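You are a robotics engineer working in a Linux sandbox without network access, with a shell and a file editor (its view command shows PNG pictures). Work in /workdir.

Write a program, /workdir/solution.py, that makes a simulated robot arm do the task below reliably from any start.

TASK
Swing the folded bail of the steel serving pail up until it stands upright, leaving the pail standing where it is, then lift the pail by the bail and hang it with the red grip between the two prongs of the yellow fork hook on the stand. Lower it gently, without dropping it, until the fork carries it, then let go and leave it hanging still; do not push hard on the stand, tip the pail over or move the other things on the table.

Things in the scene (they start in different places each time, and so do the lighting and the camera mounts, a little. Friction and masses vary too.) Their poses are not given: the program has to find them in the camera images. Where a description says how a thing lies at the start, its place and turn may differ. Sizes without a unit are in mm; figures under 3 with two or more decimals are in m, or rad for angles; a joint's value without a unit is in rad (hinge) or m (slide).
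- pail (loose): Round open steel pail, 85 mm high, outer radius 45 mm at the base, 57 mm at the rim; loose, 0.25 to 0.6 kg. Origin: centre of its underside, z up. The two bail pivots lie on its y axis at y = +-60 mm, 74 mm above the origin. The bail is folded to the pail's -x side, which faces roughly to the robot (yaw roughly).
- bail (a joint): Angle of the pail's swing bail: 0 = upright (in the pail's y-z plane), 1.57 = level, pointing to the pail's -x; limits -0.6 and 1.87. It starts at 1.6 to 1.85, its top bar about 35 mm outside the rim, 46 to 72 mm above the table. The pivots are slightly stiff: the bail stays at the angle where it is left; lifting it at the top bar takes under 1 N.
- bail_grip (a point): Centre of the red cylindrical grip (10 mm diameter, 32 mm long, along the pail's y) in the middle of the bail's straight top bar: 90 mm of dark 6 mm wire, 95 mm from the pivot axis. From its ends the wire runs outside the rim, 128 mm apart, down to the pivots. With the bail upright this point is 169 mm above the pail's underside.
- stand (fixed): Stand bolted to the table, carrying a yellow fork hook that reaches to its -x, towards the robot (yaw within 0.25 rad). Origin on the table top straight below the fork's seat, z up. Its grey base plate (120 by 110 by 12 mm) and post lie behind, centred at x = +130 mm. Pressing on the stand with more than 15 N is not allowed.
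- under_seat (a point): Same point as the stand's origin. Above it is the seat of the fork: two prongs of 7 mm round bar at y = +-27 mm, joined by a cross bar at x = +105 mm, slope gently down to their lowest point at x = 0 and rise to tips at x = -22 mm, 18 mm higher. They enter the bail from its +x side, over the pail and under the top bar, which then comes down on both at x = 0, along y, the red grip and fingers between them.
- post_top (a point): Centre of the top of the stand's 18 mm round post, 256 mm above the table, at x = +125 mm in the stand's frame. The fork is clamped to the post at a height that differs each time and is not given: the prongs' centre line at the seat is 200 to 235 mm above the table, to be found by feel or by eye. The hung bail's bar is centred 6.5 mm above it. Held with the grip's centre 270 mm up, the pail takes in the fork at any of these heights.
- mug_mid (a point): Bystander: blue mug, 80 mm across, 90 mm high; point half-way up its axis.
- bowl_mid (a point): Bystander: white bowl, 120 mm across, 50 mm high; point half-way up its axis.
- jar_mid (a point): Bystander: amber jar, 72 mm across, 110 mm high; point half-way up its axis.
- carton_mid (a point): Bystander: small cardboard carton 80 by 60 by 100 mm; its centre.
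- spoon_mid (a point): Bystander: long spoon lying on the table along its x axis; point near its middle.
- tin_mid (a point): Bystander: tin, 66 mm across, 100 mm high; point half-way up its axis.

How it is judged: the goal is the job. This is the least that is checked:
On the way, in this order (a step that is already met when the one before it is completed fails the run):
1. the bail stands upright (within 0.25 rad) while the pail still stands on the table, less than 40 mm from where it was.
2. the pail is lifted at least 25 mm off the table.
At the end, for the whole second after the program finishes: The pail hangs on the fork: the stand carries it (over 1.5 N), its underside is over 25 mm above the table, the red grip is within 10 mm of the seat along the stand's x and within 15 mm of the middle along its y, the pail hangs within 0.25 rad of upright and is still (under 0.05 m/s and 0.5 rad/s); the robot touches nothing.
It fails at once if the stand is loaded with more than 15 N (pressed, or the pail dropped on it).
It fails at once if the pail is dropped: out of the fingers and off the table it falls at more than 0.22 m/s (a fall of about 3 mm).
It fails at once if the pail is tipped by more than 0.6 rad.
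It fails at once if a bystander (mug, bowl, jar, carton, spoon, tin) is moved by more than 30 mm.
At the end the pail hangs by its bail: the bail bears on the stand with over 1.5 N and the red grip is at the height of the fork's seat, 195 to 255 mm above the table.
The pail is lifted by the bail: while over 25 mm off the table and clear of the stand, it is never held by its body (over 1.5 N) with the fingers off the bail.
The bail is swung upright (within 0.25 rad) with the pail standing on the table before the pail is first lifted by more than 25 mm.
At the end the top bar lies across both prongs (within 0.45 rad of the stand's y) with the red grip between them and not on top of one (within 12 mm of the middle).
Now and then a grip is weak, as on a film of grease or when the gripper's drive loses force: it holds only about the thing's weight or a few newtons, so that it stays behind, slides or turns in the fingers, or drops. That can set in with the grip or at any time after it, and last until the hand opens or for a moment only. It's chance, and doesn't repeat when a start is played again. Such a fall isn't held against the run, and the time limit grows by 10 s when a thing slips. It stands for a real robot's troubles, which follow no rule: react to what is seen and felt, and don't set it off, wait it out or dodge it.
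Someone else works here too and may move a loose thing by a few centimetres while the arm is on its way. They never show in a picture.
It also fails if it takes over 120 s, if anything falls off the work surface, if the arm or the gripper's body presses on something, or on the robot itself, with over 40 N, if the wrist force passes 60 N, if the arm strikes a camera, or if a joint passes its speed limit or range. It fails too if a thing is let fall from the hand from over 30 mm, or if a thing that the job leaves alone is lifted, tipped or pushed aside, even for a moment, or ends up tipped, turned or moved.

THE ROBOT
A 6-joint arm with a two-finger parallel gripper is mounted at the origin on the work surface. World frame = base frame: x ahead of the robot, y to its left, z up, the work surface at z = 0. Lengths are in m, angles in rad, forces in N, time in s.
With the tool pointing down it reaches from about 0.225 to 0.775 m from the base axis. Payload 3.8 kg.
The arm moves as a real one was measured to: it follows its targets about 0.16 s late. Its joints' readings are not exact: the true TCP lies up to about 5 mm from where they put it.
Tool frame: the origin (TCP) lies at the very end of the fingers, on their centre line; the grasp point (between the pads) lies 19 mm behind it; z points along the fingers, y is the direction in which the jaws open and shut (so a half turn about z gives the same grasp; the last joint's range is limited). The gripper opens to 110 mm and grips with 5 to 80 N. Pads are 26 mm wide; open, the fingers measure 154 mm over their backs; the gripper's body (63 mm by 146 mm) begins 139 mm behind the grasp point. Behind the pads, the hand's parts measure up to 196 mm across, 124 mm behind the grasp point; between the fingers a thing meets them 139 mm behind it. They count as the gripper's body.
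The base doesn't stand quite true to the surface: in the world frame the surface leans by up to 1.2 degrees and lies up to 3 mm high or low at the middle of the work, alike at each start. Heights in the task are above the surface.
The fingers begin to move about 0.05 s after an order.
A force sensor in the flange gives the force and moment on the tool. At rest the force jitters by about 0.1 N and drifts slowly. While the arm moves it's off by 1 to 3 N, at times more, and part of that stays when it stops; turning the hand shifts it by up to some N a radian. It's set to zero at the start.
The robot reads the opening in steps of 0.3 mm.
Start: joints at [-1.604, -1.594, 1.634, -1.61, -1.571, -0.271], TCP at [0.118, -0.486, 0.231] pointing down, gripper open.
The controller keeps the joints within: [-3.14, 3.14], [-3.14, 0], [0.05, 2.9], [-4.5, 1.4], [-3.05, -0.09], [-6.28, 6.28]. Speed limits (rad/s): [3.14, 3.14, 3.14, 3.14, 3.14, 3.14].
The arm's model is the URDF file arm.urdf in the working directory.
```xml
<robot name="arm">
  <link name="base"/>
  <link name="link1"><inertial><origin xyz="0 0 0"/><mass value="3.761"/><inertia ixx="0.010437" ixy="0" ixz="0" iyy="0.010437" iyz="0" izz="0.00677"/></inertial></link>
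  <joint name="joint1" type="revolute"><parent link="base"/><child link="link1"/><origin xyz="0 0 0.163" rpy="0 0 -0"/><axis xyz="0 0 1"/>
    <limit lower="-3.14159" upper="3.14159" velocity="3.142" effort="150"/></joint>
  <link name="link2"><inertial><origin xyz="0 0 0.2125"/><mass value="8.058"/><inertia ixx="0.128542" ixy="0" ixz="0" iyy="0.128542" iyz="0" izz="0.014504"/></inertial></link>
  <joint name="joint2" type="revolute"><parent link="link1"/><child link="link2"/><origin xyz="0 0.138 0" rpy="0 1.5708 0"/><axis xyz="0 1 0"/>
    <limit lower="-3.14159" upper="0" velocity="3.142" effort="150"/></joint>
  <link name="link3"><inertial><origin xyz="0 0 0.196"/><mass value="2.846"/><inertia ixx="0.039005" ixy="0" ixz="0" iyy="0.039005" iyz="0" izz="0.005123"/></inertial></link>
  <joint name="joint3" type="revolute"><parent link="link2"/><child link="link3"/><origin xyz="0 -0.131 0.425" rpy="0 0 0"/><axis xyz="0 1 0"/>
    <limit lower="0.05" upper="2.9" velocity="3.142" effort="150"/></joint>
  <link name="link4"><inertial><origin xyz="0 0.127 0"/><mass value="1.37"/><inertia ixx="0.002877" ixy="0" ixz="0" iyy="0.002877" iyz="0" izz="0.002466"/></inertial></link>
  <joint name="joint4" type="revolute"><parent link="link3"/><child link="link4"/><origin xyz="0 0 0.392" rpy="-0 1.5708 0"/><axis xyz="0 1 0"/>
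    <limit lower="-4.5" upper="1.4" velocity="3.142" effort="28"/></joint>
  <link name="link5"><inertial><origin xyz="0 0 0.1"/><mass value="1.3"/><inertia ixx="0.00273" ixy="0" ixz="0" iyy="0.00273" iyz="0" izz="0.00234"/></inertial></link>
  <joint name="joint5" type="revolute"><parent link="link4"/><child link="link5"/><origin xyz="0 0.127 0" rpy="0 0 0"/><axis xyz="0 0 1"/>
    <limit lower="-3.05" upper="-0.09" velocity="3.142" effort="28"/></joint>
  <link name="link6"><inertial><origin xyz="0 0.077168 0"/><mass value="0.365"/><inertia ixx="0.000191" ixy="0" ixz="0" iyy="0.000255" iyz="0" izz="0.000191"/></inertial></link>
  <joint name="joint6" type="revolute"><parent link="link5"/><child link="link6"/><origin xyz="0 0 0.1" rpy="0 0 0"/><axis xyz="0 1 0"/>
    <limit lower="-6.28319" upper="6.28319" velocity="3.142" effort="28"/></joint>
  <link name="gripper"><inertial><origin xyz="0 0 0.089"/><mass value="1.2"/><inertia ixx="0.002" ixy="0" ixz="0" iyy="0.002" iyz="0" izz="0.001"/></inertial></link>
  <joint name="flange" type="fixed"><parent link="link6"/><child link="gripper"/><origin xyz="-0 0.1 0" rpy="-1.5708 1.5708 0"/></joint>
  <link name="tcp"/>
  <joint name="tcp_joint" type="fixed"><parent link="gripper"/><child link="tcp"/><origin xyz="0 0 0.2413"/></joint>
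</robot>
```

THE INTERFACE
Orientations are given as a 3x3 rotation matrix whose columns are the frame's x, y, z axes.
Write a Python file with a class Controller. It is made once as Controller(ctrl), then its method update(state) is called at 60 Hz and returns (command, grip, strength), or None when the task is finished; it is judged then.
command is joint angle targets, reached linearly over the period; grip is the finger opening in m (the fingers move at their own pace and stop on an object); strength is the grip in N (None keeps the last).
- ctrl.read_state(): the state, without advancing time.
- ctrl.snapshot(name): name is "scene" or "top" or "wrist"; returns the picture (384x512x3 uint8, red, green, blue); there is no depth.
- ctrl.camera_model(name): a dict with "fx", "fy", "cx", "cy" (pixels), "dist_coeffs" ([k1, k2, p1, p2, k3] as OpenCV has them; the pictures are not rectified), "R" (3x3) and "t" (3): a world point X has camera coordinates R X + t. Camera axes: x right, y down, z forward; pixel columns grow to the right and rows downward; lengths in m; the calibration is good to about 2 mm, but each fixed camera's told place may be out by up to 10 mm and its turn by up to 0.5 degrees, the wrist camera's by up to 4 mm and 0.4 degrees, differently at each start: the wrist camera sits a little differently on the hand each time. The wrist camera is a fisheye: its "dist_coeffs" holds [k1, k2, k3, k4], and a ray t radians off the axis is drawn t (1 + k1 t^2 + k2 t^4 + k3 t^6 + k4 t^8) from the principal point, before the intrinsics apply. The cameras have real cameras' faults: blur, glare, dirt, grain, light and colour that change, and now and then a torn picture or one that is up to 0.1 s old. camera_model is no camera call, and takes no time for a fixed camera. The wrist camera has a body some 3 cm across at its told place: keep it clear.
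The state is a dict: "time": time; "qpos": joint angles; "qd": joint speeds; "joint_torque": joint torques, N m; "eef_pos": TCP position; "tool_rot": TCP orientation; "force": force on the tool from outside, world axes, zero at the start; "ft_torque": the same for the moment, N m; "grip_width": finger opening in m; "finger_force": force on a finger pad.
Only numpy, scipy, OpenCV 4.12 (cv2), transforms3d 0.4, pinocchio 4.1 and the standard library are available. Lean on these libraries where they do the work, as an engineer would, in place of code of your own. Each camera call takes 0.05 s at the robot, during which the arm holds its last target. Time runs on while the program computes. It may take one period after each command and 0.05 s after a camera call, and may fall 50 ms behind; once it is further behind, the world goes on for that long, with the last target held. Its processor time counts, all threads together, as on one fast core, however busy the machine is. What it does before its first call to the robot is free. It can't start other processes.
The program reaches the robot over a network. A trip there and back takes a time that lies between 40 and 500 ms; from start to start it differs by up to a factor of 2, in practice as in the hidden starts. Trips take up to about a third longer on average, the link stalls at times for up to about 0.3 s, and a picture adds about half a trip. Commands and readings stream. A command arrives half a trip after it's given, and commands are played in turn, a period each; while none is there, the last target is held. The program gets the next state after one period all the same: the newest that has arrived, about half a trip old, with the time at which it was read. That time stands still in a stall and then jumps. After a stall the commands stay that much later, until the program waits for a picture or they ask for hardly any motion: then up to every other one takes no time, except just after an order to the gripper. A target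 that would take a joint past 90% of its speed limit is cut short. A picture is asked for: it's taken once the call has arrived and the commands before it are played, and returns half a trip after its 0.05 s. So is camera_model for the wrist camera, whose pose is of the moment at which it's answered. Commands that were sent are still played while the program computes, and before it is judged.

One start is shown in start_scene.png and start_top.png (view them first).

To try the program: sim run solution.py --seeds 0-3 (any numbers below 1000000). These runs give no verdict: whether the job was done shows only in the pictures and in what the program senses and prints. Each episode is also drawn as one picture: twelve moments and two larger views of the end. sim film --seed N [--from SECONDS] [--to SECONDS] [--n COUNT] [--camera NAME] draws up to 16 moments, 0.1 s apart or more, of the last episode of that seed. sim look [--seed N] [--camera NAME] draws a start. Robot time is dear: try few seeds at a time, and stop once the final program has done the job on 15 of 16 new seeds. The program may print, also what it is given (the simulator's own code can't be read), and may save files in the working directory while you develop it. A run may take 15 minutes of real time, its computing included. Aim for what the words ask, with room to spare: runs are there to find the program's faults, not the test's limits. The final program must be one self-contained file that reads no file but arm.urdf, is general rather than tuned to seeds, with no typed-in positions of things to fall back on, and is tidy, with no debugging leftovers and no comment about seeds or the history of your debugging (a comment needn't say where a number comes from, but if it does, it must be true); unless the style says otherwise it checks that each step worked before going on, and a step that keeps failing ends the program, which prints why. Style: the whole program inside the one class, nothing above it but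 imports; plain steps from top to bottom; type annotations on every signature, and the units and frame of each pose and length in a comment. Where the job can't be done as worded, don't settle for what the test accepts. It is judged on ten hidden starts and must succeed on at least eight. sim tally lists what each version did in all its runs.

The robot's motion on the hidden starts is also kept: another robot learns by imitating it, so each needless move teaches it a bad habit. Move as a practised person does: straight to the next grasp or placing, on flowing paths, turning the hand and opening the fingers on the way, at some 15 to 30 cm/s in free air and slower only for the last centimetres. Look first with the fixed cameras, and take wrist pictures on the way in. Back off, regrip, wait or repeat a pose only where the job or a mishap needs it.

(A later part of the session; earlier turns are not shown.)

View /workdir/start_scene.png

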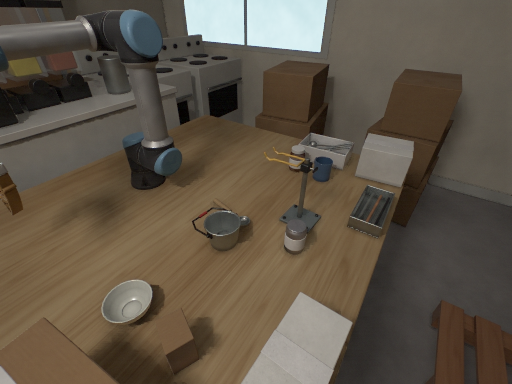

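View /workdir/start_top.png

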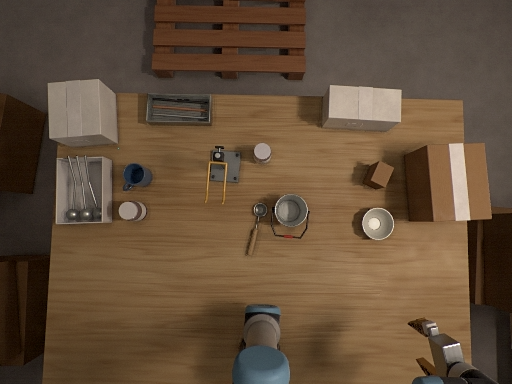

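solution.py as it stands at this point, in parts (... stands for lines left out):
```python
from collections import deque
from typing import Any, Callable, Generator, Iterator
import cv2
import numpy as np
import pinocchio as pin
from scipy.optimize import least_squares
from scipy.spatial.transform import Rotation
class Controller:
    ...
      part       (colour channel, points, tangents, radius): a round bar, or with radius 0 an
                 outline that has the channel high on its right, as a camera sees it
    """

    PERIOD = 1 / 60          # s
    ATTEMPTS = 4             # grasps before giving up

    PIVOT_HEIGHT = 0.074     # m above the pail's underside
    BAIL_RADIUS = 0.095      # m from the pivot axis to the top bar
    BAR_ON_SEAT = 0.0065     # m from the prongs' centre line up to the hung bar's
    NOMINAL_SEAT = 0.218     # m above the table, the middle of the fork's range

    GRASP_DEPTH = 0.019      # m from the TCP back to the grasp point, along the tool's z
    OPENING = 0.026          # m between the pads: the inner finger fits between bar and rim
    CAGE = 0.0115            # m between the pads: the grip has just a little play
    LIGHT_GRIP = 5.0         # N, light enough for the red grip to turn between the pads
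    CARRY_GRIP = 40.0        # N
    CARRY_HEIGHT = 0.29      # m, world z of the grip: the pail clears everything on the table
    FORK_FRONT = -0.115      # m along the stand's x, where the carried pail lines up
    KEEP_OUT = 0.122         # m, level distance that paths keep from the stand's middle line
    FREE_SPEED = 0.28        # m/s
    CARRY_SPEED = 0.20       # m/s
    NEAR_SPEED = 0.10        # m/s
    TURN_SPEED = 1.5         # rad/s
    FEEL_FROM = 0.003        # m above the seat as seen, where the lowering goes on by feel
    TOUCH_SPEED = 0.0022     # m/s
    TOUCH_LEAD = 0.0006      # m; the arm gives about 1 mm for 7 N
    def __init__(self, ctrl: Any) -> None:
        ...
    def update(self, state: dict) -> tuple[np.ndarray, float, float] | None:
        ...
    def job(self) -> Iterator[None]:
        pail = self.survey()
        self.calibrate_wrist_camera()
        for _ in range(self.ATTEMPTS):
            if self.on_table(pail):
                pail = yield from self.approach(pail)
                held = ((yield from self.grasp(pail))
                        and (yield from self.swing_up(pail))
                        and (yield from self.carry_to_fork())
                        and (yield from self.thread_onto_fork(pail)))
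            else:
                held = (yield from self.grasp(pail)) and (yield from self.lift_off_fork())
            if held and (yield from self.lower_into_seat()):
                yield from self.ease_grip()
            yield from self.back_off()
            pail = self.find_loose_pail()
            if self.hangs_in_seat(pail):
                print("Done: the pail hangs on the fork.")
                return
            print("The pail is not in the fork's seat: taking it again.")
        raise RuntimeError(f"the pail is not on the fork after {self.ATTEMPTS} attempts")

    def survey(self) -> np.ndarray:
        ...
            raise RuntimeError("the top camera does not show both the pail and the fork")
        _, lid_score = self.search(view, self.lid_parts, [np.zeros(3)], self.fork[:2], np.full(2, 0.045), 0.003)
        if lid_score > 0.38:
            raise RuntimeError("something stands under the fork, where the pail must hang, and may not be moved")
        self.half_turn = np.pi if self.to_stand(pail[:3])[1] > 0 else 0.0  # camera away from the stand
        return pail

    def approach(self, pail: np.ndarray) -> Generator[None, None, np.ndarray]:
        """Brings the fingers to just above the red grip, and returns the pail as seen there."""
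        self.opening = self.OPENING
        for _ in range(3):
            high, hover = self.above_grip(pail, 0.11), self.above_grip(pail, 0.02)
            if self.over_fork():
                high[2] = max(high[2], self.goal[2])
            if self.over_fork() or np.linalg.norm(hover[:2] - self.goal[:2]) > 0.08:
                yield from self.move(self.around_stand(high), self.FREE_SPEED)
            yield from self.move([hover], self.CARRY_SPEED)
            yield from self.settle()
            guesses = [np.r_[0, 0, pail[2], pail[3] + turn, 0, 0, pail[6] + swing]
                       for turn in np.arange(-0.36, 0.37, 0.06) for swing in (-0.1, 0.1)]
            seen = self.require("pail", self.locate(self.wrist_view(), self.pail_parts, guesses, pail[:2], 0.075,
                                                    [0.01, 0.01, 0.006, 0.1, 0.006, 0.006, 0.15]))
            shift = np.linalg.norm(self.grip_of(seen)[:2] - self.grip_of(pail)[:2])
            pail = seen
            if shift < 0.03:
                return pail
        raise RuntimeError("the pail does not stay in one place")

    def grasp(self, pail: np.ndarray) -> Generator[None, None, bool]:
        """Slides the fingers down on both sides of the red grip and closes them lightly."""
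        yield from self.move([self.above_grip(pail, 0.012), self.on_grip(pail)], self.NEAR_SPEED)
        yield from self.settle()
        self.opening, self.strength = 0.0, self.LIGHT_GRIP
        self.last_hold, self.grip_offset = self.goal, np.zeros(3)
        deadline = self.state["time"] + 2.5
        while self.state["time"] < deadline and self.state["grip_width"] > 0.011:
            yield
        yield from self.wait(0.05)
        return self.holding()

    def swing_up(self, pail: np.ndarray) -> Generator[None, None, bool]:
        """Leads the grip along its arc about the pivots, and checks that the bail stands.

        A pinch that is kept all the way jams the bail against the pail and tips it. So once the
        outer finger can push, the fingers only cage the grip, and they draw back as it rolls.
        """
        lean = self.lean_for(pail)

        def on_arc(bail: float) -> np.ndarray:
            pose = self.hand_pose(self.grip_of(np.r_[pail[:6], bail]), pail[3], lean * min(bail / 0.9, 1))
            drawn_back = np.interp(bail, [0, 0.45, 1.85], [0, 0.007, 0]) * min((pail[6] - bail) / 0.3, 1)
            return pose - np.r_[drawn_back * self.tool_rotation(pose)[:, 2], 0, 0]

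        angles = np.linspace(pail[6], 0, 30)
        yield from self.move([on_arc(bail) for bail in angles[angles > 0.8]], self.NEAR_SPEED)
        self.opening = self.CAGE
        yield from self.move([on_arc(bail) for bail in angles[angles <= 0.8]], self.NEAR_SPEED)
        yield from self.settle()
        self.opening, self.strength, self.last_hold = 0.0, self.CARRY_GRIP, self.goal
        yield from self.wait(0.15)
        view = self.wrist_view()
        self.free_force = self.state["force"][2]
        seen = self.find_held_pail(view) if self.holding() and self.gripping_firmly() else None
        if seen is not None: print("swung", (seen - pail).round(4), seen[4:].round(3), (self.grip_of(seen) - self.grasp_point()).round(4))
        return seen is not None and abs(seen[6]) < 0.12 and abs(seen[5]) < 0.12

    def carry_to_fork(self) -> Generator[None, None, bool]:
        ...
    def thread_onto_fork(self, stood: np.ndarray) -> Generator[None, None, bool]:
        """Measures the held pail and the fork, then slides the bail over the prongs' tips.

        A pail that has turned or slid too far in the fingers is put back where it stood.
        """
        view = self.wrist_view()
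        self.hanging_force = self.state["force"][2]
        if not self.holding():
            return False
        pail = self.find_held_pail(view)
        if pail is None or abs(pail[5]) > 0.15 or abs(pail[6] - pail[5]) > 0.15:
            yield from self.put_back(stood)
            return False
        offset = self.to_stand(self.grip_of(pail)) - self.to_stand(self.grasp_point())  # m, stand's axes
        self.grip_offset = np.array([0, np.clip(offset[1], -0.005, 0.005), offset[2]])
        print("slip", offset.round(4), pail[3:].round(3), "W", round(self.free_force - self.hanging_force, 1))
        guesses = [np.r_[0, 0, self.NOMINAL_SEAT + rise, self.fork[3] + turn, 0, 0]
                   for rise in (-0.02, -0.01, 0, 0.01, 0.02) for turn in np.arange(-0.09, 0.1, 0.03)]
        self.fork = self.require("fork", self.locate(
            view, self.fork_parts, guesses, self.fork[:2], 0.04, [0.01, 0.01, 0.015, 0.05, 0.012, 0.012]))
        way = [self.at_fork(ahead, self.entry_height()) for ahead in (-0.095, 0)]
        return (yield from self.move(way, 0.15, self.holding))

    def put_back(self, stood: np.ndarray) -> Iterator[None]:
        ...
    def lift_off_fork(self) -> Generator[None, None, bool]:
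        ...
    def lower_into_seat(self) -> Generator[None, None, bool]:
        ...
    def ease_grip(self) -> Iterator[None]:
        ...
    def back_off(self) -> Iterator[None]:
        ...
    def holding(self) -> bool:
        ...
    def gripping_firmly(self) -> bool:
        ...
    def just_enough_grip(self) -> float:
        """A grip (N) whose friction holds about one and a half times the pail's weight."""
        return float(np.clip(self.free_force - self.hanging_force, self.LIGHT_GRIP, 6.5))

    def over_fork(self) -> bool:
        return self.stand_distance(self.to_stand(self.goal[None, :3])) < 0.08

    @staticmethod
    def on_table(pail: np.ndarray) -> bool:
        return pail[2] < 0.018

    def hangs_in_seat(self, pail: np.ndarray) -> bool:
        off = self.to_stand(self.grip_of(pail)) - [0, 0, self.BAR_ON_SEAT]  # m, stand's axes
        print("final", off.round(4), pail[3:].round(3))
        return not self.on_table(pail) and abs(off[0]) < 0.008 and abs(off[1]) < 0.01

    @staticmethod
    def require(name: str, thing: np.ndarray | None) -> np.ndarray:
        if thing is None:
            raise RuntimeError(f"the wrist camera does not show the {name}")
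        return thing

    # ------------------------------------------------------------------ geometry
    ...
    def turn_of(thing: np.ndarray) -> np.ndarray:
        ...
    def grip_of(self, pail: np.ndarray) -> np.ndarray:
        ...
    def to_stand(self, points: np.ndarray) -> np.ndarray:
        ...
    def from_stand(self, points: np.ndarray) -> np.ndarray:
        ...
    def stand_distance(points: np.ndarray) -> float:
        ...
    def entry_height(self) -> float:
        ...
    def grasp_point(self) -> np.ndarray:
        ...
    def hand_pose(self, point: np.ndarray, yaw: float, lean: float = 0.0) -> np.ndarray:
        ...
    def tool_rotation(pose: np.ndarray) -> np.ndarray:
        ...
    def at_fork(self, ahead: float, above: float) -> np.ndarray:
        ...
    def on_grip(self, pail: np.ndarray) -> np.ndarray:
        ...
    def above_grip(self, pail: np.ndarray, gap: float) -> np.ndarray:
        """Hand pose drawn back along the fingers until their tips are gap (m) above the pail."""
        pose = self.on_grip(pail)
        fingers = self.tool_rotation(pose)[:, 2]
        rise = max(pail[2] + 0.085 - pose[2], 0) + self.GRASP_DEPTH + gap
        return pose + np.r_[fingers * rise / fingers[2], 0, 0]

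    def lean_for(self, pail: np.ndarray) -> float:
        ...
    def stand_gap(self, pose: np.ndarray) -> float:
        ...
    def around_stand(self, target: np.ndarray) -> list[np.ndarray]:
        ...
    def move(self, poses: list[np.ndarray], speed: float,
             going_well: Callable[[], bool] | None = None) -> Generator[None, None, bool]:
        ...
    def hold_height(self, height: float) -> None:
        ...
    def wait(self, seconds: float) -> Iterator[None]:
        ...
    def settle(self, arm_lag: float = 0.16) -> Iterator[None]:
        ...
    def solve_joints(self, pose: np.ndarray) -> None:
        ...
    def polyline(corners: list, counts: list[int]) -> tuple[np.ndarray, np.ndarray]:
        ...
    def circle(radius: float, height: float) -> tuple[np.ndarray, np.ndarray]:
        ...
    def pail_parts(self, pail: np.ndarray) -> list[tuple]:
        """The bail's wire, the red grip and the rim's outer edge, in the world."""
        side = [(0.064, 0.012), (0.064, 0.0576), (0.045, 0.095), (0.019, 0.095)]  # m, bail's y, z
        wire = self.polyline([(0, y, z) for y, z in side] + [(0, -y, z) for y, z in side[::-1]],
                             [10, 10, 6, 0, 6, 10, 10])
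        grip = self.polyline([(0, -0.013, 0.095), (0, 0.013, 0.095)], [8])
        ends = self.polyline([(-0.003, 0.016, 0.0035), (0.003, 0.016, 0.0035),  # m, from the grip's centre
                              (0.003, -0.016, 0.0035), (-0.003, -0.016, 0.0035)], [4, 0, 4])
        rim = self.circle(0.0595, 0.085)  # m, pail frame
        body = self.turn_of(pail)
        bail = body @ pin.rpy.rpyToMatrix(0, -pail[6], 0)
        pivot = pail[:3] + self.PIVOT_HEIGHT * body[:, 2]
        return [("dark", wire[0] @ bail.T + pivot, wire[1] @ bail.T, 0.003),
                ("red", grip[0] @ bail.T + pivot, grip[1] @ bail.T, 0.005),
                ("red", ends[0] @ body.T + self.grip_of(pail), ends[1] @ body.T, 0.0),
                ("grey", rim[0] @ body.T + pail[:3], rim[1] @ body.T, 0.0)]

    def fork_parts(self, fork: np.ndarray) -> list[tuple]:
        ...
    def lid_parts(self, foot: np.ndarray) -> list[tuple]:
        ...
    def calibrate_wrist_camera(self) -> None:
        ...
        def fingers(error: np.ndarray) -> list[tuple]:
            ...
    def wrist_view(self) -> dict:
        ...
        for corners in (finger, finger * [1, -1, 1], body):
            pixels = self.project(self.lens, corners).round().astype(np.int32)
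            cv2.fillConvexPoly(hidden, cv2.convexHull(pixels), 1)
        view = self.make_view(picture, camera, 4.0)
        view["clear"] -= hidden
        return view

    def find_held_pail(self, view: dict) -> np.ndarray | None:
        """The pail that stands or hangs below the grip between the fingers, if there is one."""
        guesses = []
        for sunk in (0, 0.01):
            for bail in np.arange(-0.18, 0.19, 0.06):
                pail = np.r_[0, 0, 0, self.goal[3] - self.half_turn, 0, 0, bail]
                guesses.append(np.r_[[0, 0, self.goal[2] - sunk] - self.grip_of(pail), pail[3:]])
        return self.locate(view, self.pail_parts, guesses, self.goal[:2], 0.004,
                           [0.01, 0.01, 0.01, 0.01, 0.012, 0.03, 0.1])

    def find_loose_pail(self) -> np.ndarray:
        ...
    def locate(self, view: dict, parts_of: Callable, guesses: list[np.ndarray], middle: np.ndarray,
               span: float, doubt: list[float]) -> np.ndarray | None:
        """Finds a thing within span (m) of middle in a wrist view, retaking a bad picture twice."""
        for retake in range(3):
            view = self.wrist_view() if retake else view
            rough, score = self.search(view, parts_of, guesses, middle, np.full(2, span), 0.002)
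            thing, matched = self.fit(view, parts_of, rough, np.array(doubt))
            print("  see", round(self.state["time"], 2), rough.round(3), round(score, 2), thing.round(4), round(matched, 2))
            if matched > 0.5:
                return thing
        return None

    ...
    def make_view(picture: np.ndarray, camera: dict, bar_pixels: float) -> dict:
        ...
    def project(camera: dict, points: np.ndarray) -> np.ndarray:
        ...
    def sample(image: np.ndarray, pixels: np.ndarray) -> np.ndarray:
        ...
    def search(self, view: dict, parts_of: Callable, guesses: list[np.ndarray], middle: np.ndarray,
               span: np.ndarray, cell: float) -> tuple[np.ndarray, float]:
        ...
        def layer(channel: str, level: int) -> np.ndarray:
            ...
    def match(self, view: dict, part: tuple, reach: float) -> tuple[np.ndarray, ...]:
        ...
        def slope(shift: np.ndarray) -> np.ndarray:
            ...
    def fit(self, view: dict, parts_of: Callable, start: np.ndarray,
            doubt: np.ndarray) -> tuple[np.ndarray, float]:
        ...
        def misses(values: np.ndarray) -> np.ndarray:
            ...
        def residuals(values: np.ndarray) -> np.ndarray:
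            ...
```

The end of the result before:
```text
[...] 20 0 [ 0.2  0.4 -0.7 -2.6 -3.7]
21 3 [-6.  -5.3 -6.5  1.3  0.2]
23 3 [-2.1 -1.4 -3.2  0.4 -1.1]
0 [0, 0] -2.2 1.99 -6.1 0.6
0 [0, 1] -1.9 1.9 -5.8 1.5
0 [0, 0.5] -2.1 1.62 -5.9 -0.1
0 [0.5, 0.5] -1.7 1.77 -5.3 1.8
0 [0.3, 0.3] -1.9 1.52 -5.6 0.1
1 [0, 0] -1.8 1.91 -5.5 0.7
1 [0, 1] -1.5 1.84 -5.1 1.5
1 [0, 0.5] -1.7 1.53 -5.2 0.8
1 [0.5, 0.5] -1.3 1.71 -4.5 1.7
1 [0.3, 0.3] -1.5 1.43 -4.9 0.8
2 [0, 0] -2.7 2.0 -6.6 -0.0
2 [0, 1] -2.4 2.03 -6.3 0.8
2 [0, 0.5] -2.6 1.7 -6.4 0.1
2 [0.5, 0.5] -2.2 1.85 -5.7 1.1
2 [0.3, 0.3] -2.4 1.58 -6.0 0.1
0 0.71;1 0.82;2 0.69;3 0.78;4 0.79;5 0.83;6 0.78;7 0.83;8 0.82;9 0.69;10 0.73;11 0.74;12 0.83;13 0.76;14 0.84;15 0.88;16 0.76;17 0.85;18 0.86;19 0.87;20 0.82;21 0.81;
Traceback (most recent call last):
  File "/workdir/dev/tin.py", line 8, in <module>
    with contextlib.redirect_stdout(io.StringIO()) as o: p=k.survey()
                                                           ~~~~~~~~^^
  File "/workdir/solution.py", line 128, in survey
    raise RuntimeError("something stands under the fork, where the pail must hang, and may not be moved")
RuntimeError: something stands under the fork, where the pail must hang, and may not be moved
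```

```bash
cd /workdir; python3 - <<'E'
import re
s=open('solution.py').read()
def rep(a,b):
    global s
    assert a in s,a
    s=s.replace(a,b)
a=s.index('    def approach(');b=s.index('    def grasp(')
s=s[:a]+'''    def approach(self, pail: np.ndarray) -> Generator[None, None, np.ndarray]:
        """Brings the fingers to just above the red grip, and returns the pail as seen from there."""
        self.opening = self.OPENING
        high, hover = self.above_grip(pail, 0.11), self.above_grip(pail, 0.02)
        if self.over_fork():
            high[2] = max(high[2], self.goal[2])
        if self.over_fork() or np.linalg.norm(hover[:2] - self.goal[:2]) > 0.08:
            yield from self.move(self.around_stand(high), self.FREE_SPEED)
        yield from self.move([hover], self.CARRY_SPEED)
        yield from self.settle()
        seen = self.find_standing_pail(pail)
        if seen is None:  # it has been moved behind the fingers: look from higher up
            yield from self.move([high], self.CARRY_SPEED)
            yield from self.settle()
            seen = self.find_standing_pail(pail)
        return self.require("pail", seen)

'''+s[b:]
rep('''    def find_held_pail(''','''    def find_standing_pail(self, pail: np.ndarray) -> np.ndarray | None:
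        """The pail on the table, which may have been moved since it was last seen."""
        guesses = [np.r_[0, 0, pail[2], pail[3] + turn, 0, 0, pail[6] + swing]
                   for turn in np.arange(-0.36, 0.37, 0.06) for swing in (-0.1, 0.1)]
        return self.locate(self.wrist_view(), self.pail_parts, guesses, pail[:2], 0.075,
                           [0.01, 0.01, 0.006, 0.1, 0.006, 0.006, 0.15])

    def find_fork(self, view: dict) -> np.ndarray:
        """The fork, with its height, near where the top camera showed it."""
        guesses = [np.r_[0, 0, self.NOMINAL_SEAT + rise, self.fork[3] + turn, 0, 0]
                   for rise in (-0.02, -0.01, 0, 0.01, 0.02) for turn in np.arange(-0.09, 0.1, 0.03)]
        return self.require("fork", self.locate(view, self.fork_parts, guesses, self.fork[:2], 0.04,
                                                [0.01, 0.01, 0.015, 0.05, 0.004, 0.012]))

    def find_held_pail(''')
a=s.index('        guesses = [np.r_[0, 0, self.NOMINAL_SEAT + rise');b=s.index('        way = [self.at_fork(ahead')
s=s[:a]+'        self.fork = self.find_fork(view)\n'+s[b:]
rep('''        self.grip_offset = np.array([0, np.clip(offset[1], -0.005, 0.005), offset[2]])
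''','''        noise = np.clip(offset[2] / 2, -0.0015, 0.0015)  # m; a small rise or sag is half due to the picture
        self.grip_offset = np.array([0, np.clip(offset[1], -0.005, 0.005), offset[2] - noise])
''')
rep("if self.hangs_in_seat(pail):","if self.hangs_in_seat(pail) and self.hangs_still(pail):")
rep("The pail is not in the fork's seat: taking it again.","The pail is not at rest in the fork's seat: taking it again.")
rep('''    @staticmethod
    def require(''','''    def hangs_still(self, pail: np.ndarray) -> bool:
        """Watches the hung pail until two pictures in a row show its rim at the same place."""
        doubt = np.array([0.01, 0.01, 0.0005, 0.01, 0.01, 0.05, 0.1])
        before = np.full(2, np.inf)
        for _ in range(10):
            seen, _ = self.fit(self.wrist_view(), self.pail_parts, pail, doubt)
            rim = (seen[:3] + self.RIM_HEIGHT * self.turn_of(seen)[:, 2])[:2]  # m, its centre
            if np.linalg.norm(rim - before) < 0.001:
                return True
            before = rim
        return False

    @staticmethod
    def require(''')
rep('''    PIVOT_HEIGHT =''','''    RIM_HEIGHT = 0.085       # m above the pail's underside
    PIVOT_HEIGHT =''')
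rep("pail[2] + 0.085","pail[2] + self.RIM_HEIGHT");rep("self.circle(0.0595, 0.085)","self.circle(0.0595, self.RIM_HEIGHT)")
rep("A grip (N) whose friction holds about one and a half times the pail's weight.","A grip (N) that holds the pail's weight with some margin, and slides under much more.")
rep("yield from self.wait(0.15)","yield from self.wait(0.2)")
open('dev/verbose.py','w').write(s)
s=re.sub(r'^ *(if seen is not None: )?print\("(survey|mount|swung|slip|contact|final|  see)".*\n','',s,flags=re.M)
rep("rough, score = self.search","rough, _ = self.search")
open('solution.py','w').write(s)
E
awk 'length>110{print FILENAME": "FNR": "length}' solution.py; sed -n 1,330p solution.py
```

```text
solution.py: 126: 112
solution.py: 128: 113
solution.py: 191: 112
solution.py: 551: 121
solution.py: 593: 113
solution.py: 645: 111
from collections import deque
from typing import Any, Callable, Generator, Iterator

import cv2
import numpy as np
import pinocchio as pin
from scipy.optimize import least_squares
from scipy.spatial.transform import Rotation


class Controller:
    """Swings the pail's bail upright, lifts the pail by it and hangs it on the fork.

    Lengths are in m, angles in rad, forces in N and times in s, in the world (base) frame
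    unless a comment names another. The arrays that are passed around:
      hand pose  [x, y, z, yaw, lean]: the grasp point, the heading of the jaws' axis, and the
                 turn about the tool's x axis away from pointing straight down
      pail       [x, y, z, yaw, roll, pitch, bail]: centre of the underside, turn, bail angle
      fork       [x, y, z, yaw, roll, pitch]: midway between the prongs' centre lines at the seat
      part       (colour channel, points, tangents, radius): a round bar, or with radius 0 an
                 outline that has the channel high on its right, as a camera sees it
    """

    PERIOD = 1 / 60          # s
    ATTEMPTS = 4             # grasps before giving up

    RIM_HEIGHT = 0.085       # m above the pail's underside
    PIVOT_HEIGHT = 0.074     # m above the pail's underside
    BAIL_RADIUS = 0.095      # m from the pivot axis to the top bar
    BAR_ON_SEAT = 0.0065     # m from the prongs' centre line up to the hung bar's
    NOMINAL_SEAT = 0.218     # m above the table, the middle of the fork's range

    GRASP_DEPTH = 0.019      # m from the TCP back to the grasp point, along the tool's z
    OPENING = 0.026          # m between the pads: the inner finger fits between bar and rim
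    CAGE = 0.0115            # m between the pads: the grip has just a little play
    LIGHT_GRIP = 5.0         # N, light enough for the red grip to turn between the pads
    CARRY_GRIP = 40.0        # N

    CARRY_HEIGHT = 0.29      # m, world z of the grip: the pail clears everything on the table
    FORK_FRONT = -0.115      # m along the stand's x, where the carried pail lines up
    KEEP_OUT = 0.122         # m, level distance that paths keep from the stand's middle line

    FREE_SPEED = 0.28        # m/s
    CARRY_SPEED = 0.20       # m/s
    NEAR_SPEED = 0.10        # m/s
    TURN_SPEED = 1.5         # rad/s

    FEEL_FROM = 0.003        # m above the seat as seen, where the lowering goes on by feel
    TOUCH_SPEED = 0.0022     # m/s
    TOUCH_LEAD = 0.0006      # m; the arm gives about 1 mm for 7 N

    def __init__(self, ctrl: Any) -> None:
        self.ctrl = ctrl
        self.arm = pin.buildModelFromUrdf("arm.urdf")
        self.arm_data = self.arm.createData()
        self.tcp = self.arm.getFrameId("tcp")
        self.blend = np.hanning(27)[1:-1] / np.hanning(27).sum()

        self.state = ctrl.read_state()
        self.joints = np.array(self.state["qpos"])
        self.opening = float(self.state["grip_width"])
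        self.strength = self.LIGHT_GRIP
        jaws = self.state["tool_rot"][:, 1]
        self.goal = np.r_[self.grasp_point(), np.arctan2(jaws[1], jaws[0]), 0.0]  # hand pose
        self.recent = deque([self.goal] * len(self.blend), maxlen=len(self.blend))
        self.half_turn = 0.0     # rad, 0 or pi: picks the side that the wrist camera is on
        self.fork = np.zeros(6)
        self.last_hold = self.goal       # hand pose at which the grip was last felt
        self.grip_offset = np.zeros(3)   # m, stand's axes: from the grasp point to the held grip
        self.free_force = 0.0            # N, the upward force read while the table carries the pail
        self.hanging_force = 0.0         # N, the upward force read while the pail hangs from the hand
        self.lens: dict = {}     # the wrist camera's model, with R and t from the tool frame
        self.steps = self.job()

    def update(self, state: dict) -> tuple[np.ndarray, float, float] | None:
        self.state = state
        try:
            next(self.steps)
        except StopIteration:
            return None
        except RuntimeError as reason:
            print(f"Stopped: {reason}")
            return None
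        self.recent.append(self.goal)
        self.solve_joints(self.blend @ np.array(self.recent))
        return self.joints.copy(), self.opening, self.strength

    # ------------------------------------------------------------------ the job

    def job(self) -> Iterator[None]:
        pail = self.survey()
        self.calibrate_wrist_camera()
        for _ in range(self.ATTEMPTS):
            if self.on_table(pail):
                pail = yield from self.approach(pail)
                held = ((yield from self.grasp(pail))
                        and (yield from self.swing_up(pail))
                        and (yield from self.carry_to_fork())
                        and (yield from self.thread_onto_fork(pail)))
            else:
                held = (yield from self.grasp(pail)) and (yield from self.lift_off_fork())
            if held and (yield from self.lower_into_seat()):
                yield from self.ease_grip()
            yield from self.back_off()
            pail = self.find_loose_pail()
            if self.hangs_in_seat(pail) and self.hangs_still(pail):
                print("Done: the pail hangs on the fork.")
                return
            print("The pail is not at rest in the fork's seat: taking it again.")
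        raise RuntimeError(f"the pail is not on the fork after {self.ATTEMPTS} attempts")

    def survey(self) -> np.ndarray:
        """Finds the pail and the fork with the top camera, and returns the pail."""
        middle, span = np.array([0.56, 0.0]), np.array([0.25, 0.42])  # m, the table within reach
        pails = [np.r_[0, 0, 0, yaw, 0, 0, 1.72] for yaw in np.arange(-1.05, 1.06, 0.07)]
        forks = [np.r_[0, 0, self.NOMINAL_SEAT, yaw, 0, 0] for yaw in np.arange(-0.32, 0.33, 0.04)]
        camera = self.ctrl.camera_model("top")
        for _ in range(3):
            view = self.make_view(self.ctrl.snapshot("top"), camera, 2.0)
            pail, pail_score = self.search(view, self.pail_parts, pails, middle, span, 0.003)
            self.fork, fork_score = self.search(view, self.fork_parts, forks, middle, span, 0.003)
            if pail_score > 0.5 and fork_score > 0.5:
                break
        else:
            raise RuntimeError("the top camera does not show both the pail and the fork")
        _, lid_score = self.search(view, self.lid_parts, [np.zeros(3)], self.fork[:2], np.full(2, 0.045), 0.003)
        if lid_score > 0.38:
            raise RuntimeError("something stands under the fork, where the pail must hang, and may not be moved")
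        self.half_turn = np.pi if self.to_stand(pail[:3])[1] > 0 else 0.0  # camera away from the stand
        return pail

    def approach(self, pail: np.ndarray) -> Generator[None, None, np.ndarray]:
        """Brings the fingers to just above the red grip, and returns the pail as seen from there."""
        self.opening = self.OPENING
        high, hover = self.above_grip(pail, 0.11), self.above_grip(pail, 0.02)
        if self.over_fork():
            high[2] = max(high[2], self.goal[2])
        if self.over_fork() or np.linalg.norm(hover[:2] - self.goal[:2]) > 0.08:
            yield from self.move(self.around_stand(high), self.FREE_SPEED)
        yield from self.move([hover], self.CARRY_SPEED)
        yield from self.settle()
        seen = self.find_standing_pail(pail)
        if seen is None:  # it has been moved behind the fingers: look from higher up
            yield from self.move([high], self.CARRY_SPEED)
            yield from self.settle()
            seen = self.find_standing_pail(pail)
        return self.require("pail", seen)

    def grasp(self, pail: np.ndarray) -> Generator[None, None, bool]:
        """Slides the fingers down on both sides of the red grip and closes them lightly."""
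        yield from self.move([self.above_grip(pail, 0.012), self.on_grip(pail)], self.NEAR_SPEED)
        yield from self.settle()
        self.opening, self.strength = 0.0, self.LIGHT_GRIP
        self.last_hold, self.grip_offset = self.goal, np.zeros(3)
        deadline = self.state["time"] + 2.5
        while self.state["time"] < deadline and self.state["grip_width"] > 0.011:
            yield
        yield from self.wait(0.05)
        return self.holding()

    def swing_up(self, pail: np.ndarray) -> Generator[None, None, bool]:
        """Leads the grip along its arc about the pivots, and checks that the bail stands.

        A pinch that is kept all the way jams the bail against the pail and tips it. So once the
        outer finger can push, the fingers only cage the grip, and they draw back as it rolls.
        """
        lean = self.lean_for(pail)

        def on_arc(bail: float) -> np.ndarray:
            pose = self.hand_pose(self.grip_of(np.r_[pail[:6], bail]), pail[3], lean * min(bail / 0.9, 1))
            drawn_back = np.interp(bail, [0, 0.45, 1.85], [0, 0.007, 0]) * min((pail[6] - bail) / 0.3, 1)
            return pose - np.r_[drawn_back * self.tool_rotation(pose)[:, 2], 0, 0]

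        angles = np.linspace(pail[6], 0, 30)
        yield from self.move([on_arc(bail) for bail in angles[angles > 0.8]], self.NEAR_SPEED)
        self.opening = self.CAGE
        yield from self.move([on_arc(bail) for bail in angles[angles <= 0.8]], self.NEAR_SPEED)
        yield from self.settle()
        self.opening, self.strength, self.last_hold = 0.0, self.CARRY_GRIP, self.goal
        yield from self.wait(0.2)
        view = self.wrist_view()
        self.free_force = self.state["force"][2]
        seen = self.find_held_pail(view) if self.holding() and self.gripping_firmly() else None
        return seen is not None and abs(seen[6]) < 0.12 and abs(seen[5]) < 0.12

    def carry_to_fork(self) -> Generator[None, None, bool]:
        """Lifts the pail straight up and carries it round to the front of the fork."""
        front = self.at_fork(self.FORK_FRONT, self.entry_height())
        under_prongs = max(self.to_stand(self.goal[:3])[0] + 0.05, 0) if self.over_fork() else 0  # m
        lift_off = self.from_stand(np.array([[0, 0, 0.01], [-under_prongs, 0, 0.01]])) - self.fork[:3]
        if not ((yield from self.move([self.goal + np.r_[step, 0, 0] for step in lift_off], 0.06, self.holding))
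                and (yield from self.move([np.r_[self.goal[:2], front[2], self.goal[3:]]],
                                          self.CARRY_SPEED, self.holding))
                and (yield from self.move(self.around_stand(front), self.CARRY_SPEED, self.holding))):
            return False
        yield from self.settle()
        return self.holding()

    def thread_onto_fork(self, stood: np.ndarray) -> Generator[None, None, bool]:
        """Measures the held pail and the fork, then slides the bail over the prongs' tips.

        A pail that has turned or slid too far in the fingers is put back where it stood.
        """
        view = self.wrist_view()
        self.hanging_force = self.state["force"][2]
        if not self.holding():
            return False
        pail = self.find_held_pail(view)
        if pail is None or abs(pail[5]) > 0.15 or abs(pail[6] - pail[5]) > 0.15:
            yield from self.put_back(stood)
            return False
        offset = self.to_stand(self.grip_of(pail)) - self.to_stand(self.grasp_point())  # m, stand's axes
        noise = np.clip(offset[2] / 2, -0.0015, 0.0015)  # m; a small rise or sag is half due to the picture
        self.grip_offset = np.array([0, np.clip(offset[1], -0.005, 0.005), offset[2] - noise])
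        self.fork = self.find_fork(view)
        way = [self.at_fork(ahead, self.entry_height()) for ahead in (-0.095, 0)]
        return (yield from self.move(way, 0.15, self.holding))

    def put_back(self, stood: np.ndarray) -> Iterator[None]:
        """Stands the pail where it was taken from; a light grip yields when it meets the table."""
        down = self.hand_pose(self.grip_of(np.r_[stood[:6], 0]), stood[3])
        over = np.r_[down[:2], self.goal[2], down[3:]]
        if (yield from self.move([*self.around_stand(over), down + [0, 0, 0.03, 0, 0]],
                                 self.CARRY_SPEED, self.holding)):
            self.strength = self.just_enough_grip()
            yield from self.move([down - [0, 0, 0.003, 0, 0]], 0.04, self.holding)
            yield from self.settle()

    def lift_off_fork(self) -> Generator[None, None, bool]:
        """Raises a pail that swings or hangs beside the seat, and brings it over the seat."""
        self.strength = self.CARRY_GRIP
        over_seat = self.at_fork(0, 0.035)
        if not (yield from self.move([np.r_[self.goal[:2], over_seat[2], self.goal[3:]], over_seat],
                                     0.05, self.holding)):
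            return False
        yield from self.settle(0.7)
        self.hanging_force = self.state["force"][2]
        return self.holding()

    def lower_into_seat(self) -> Generator[None, None, bool]:
        """Lowers the bar into the seat, the last millimetres by feel, until the fork carries it.

        Two things bound the load on the stand, however late the readings come: the grip is light
        enough to yield, and the target stays within TOUCH_LEAD of the reported height.
        """
        seated, near = self.at_fork(0, self.BAR_ON_SEAT), self.at_fork(0, self.BAR_ON_SEAT + self.FEEL_FROM)
        if not (yield from self.move([0.4 * self.goal + 0.6 * near], self.NEAR_SPEED, self.holding)):
            return False
        if self.gripping_firmly() and self.grip_offset[2] > -0.005:  # a grip that has slid stays tight
            self.strength = self.just_enough_grip()
        if not (yield from self.move([near], self.NEAR_SPEED, self.holding)):
            return False
        yield from self.settle(0.0)
        start = self.state["time"]
        reliefs = []  # N by which the hand carries less than before, since the arm slowed down
        while self.holding():
            height, spent = self.grasp_point()[2], self.state["time"] - start
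            if height < seated[2] - 0.014 or spent > 15:
                raise RuntimeError("the fork's seat is not felt where it was seen")
            if height < near[2] + 0.001 or spent > 1.5:
                reliefs.append(self.state["force"][2] - self.hanging_force)
            sensor_shift = 1.5 if height > seated[2] - 0.004 else 0.0  # N put down to the sensor, at most
            if len(reliefs) > 10 and np.mean(reliefs[-4:]) > min(np.median(reliefs), sensor_shift) + 1.8:
                self.hold_height(height)  # the arm's sag under the pail now passes the rest to the fork
                return True
            self.hold_height(np.clip(height - self.TOUCH_LEAD,
                                     self.goal[2] - self.TOUCH_SPEED * self.PERIOD, self.goal[2]))
            yield
        return False

    def ease_grip(self) -> Iterator[None]:
        """Takes the pressure off gradually, so that the pail settles without swinging."""
        yield from self.wait(0.25)
        self.strength = self.LIGHT_GRIP
        for self.opening in np.linspace(0.007, 0.0105, 36):
            yield

    def back_off(self) -> Iterator[None]:
        """Opens the fingers and raises them clear of an upright bail, to where they can look."""
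        self.opening = self.OPENING
        yield from self.wait(0.1)
        height = self.fork[2] + 0.06 if self.over_fork() else 0.22  # m, world z of the grasp point
        yield from self.move([np.r_[self.goal[:2], max(self.goal[2], height), self.goal[3], 0]], 0.15)
        yield from self.settle()

    # ------------------------------------------------------------------ checks

    def holding(self) -> bool:
        """Whether the closed fingers are stopped by the grip; notes where they last were."""
        held = 0.004 < self.state["grip_width"] < 0.013
        if held:
            self.last_hold = np.r_[self.grasp_point(), self.goal[3:]]
        return held

    def gripping_firmly(self) -> bool:
        return self.state["finger_force"] > 0.5 * self.CARRY_GRIP

    def just_enough_grip(self) -> float:
        """A grip (N) that holds the pail's weight with some margin, and slides under much more."""
        return float(np.clip(self.free_force - self.hanging_force, self.LIGHT_GRIP, 6.5))

    def over_fork(self) -> bool:
        return self.stand_distance(self.to_stand(self.goal[None, :3])) < 0.08

    @staticmethod
    def on_table(pail: np.ndarray) -> bool:
        return pail[2] < 0.018

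    def hangs_in_seat(self, pail: np.ndarray) -> bool:
        off = self.to_stand(self.grip_of(pail)) - [0, 0, self.BAR_ON_SEAT]  # m, stand's axes
        return not self.on_table(pail) and abs(off[0]) < 0.008 and abs(off[1]) < 0.01

    def hangs_still(self, pail: np.ndarray) -> bool:
        """Watches the hung pail until two pictures in a row show its rim at the same place."""
        doubt = np.array([0.01, 0.01, 0.0005, 0.01, 0.01, 0.05, 0.1])
        before = np.full(2, np.inf)
        for _ in range(10):
            seen, _ = self.fit(self.wrist_view(), self.pail_parts, pail, doubt)
            rim = (seen[:3] + self.RIM_HEIGHT * self.turn_of(seen)[:, 2])[:2]  # m, its centre
            if np.linalg.norm(rim - before) < 0.001:
                return True
            before = rim
        return False

    @staticmethod
    def require(name: str, thing: np.ndarray | None) -> np.ndarray:
        if thing is None:
            raise RuntimeError(f"the wrist camera does not show the {name}")
        return thing
```

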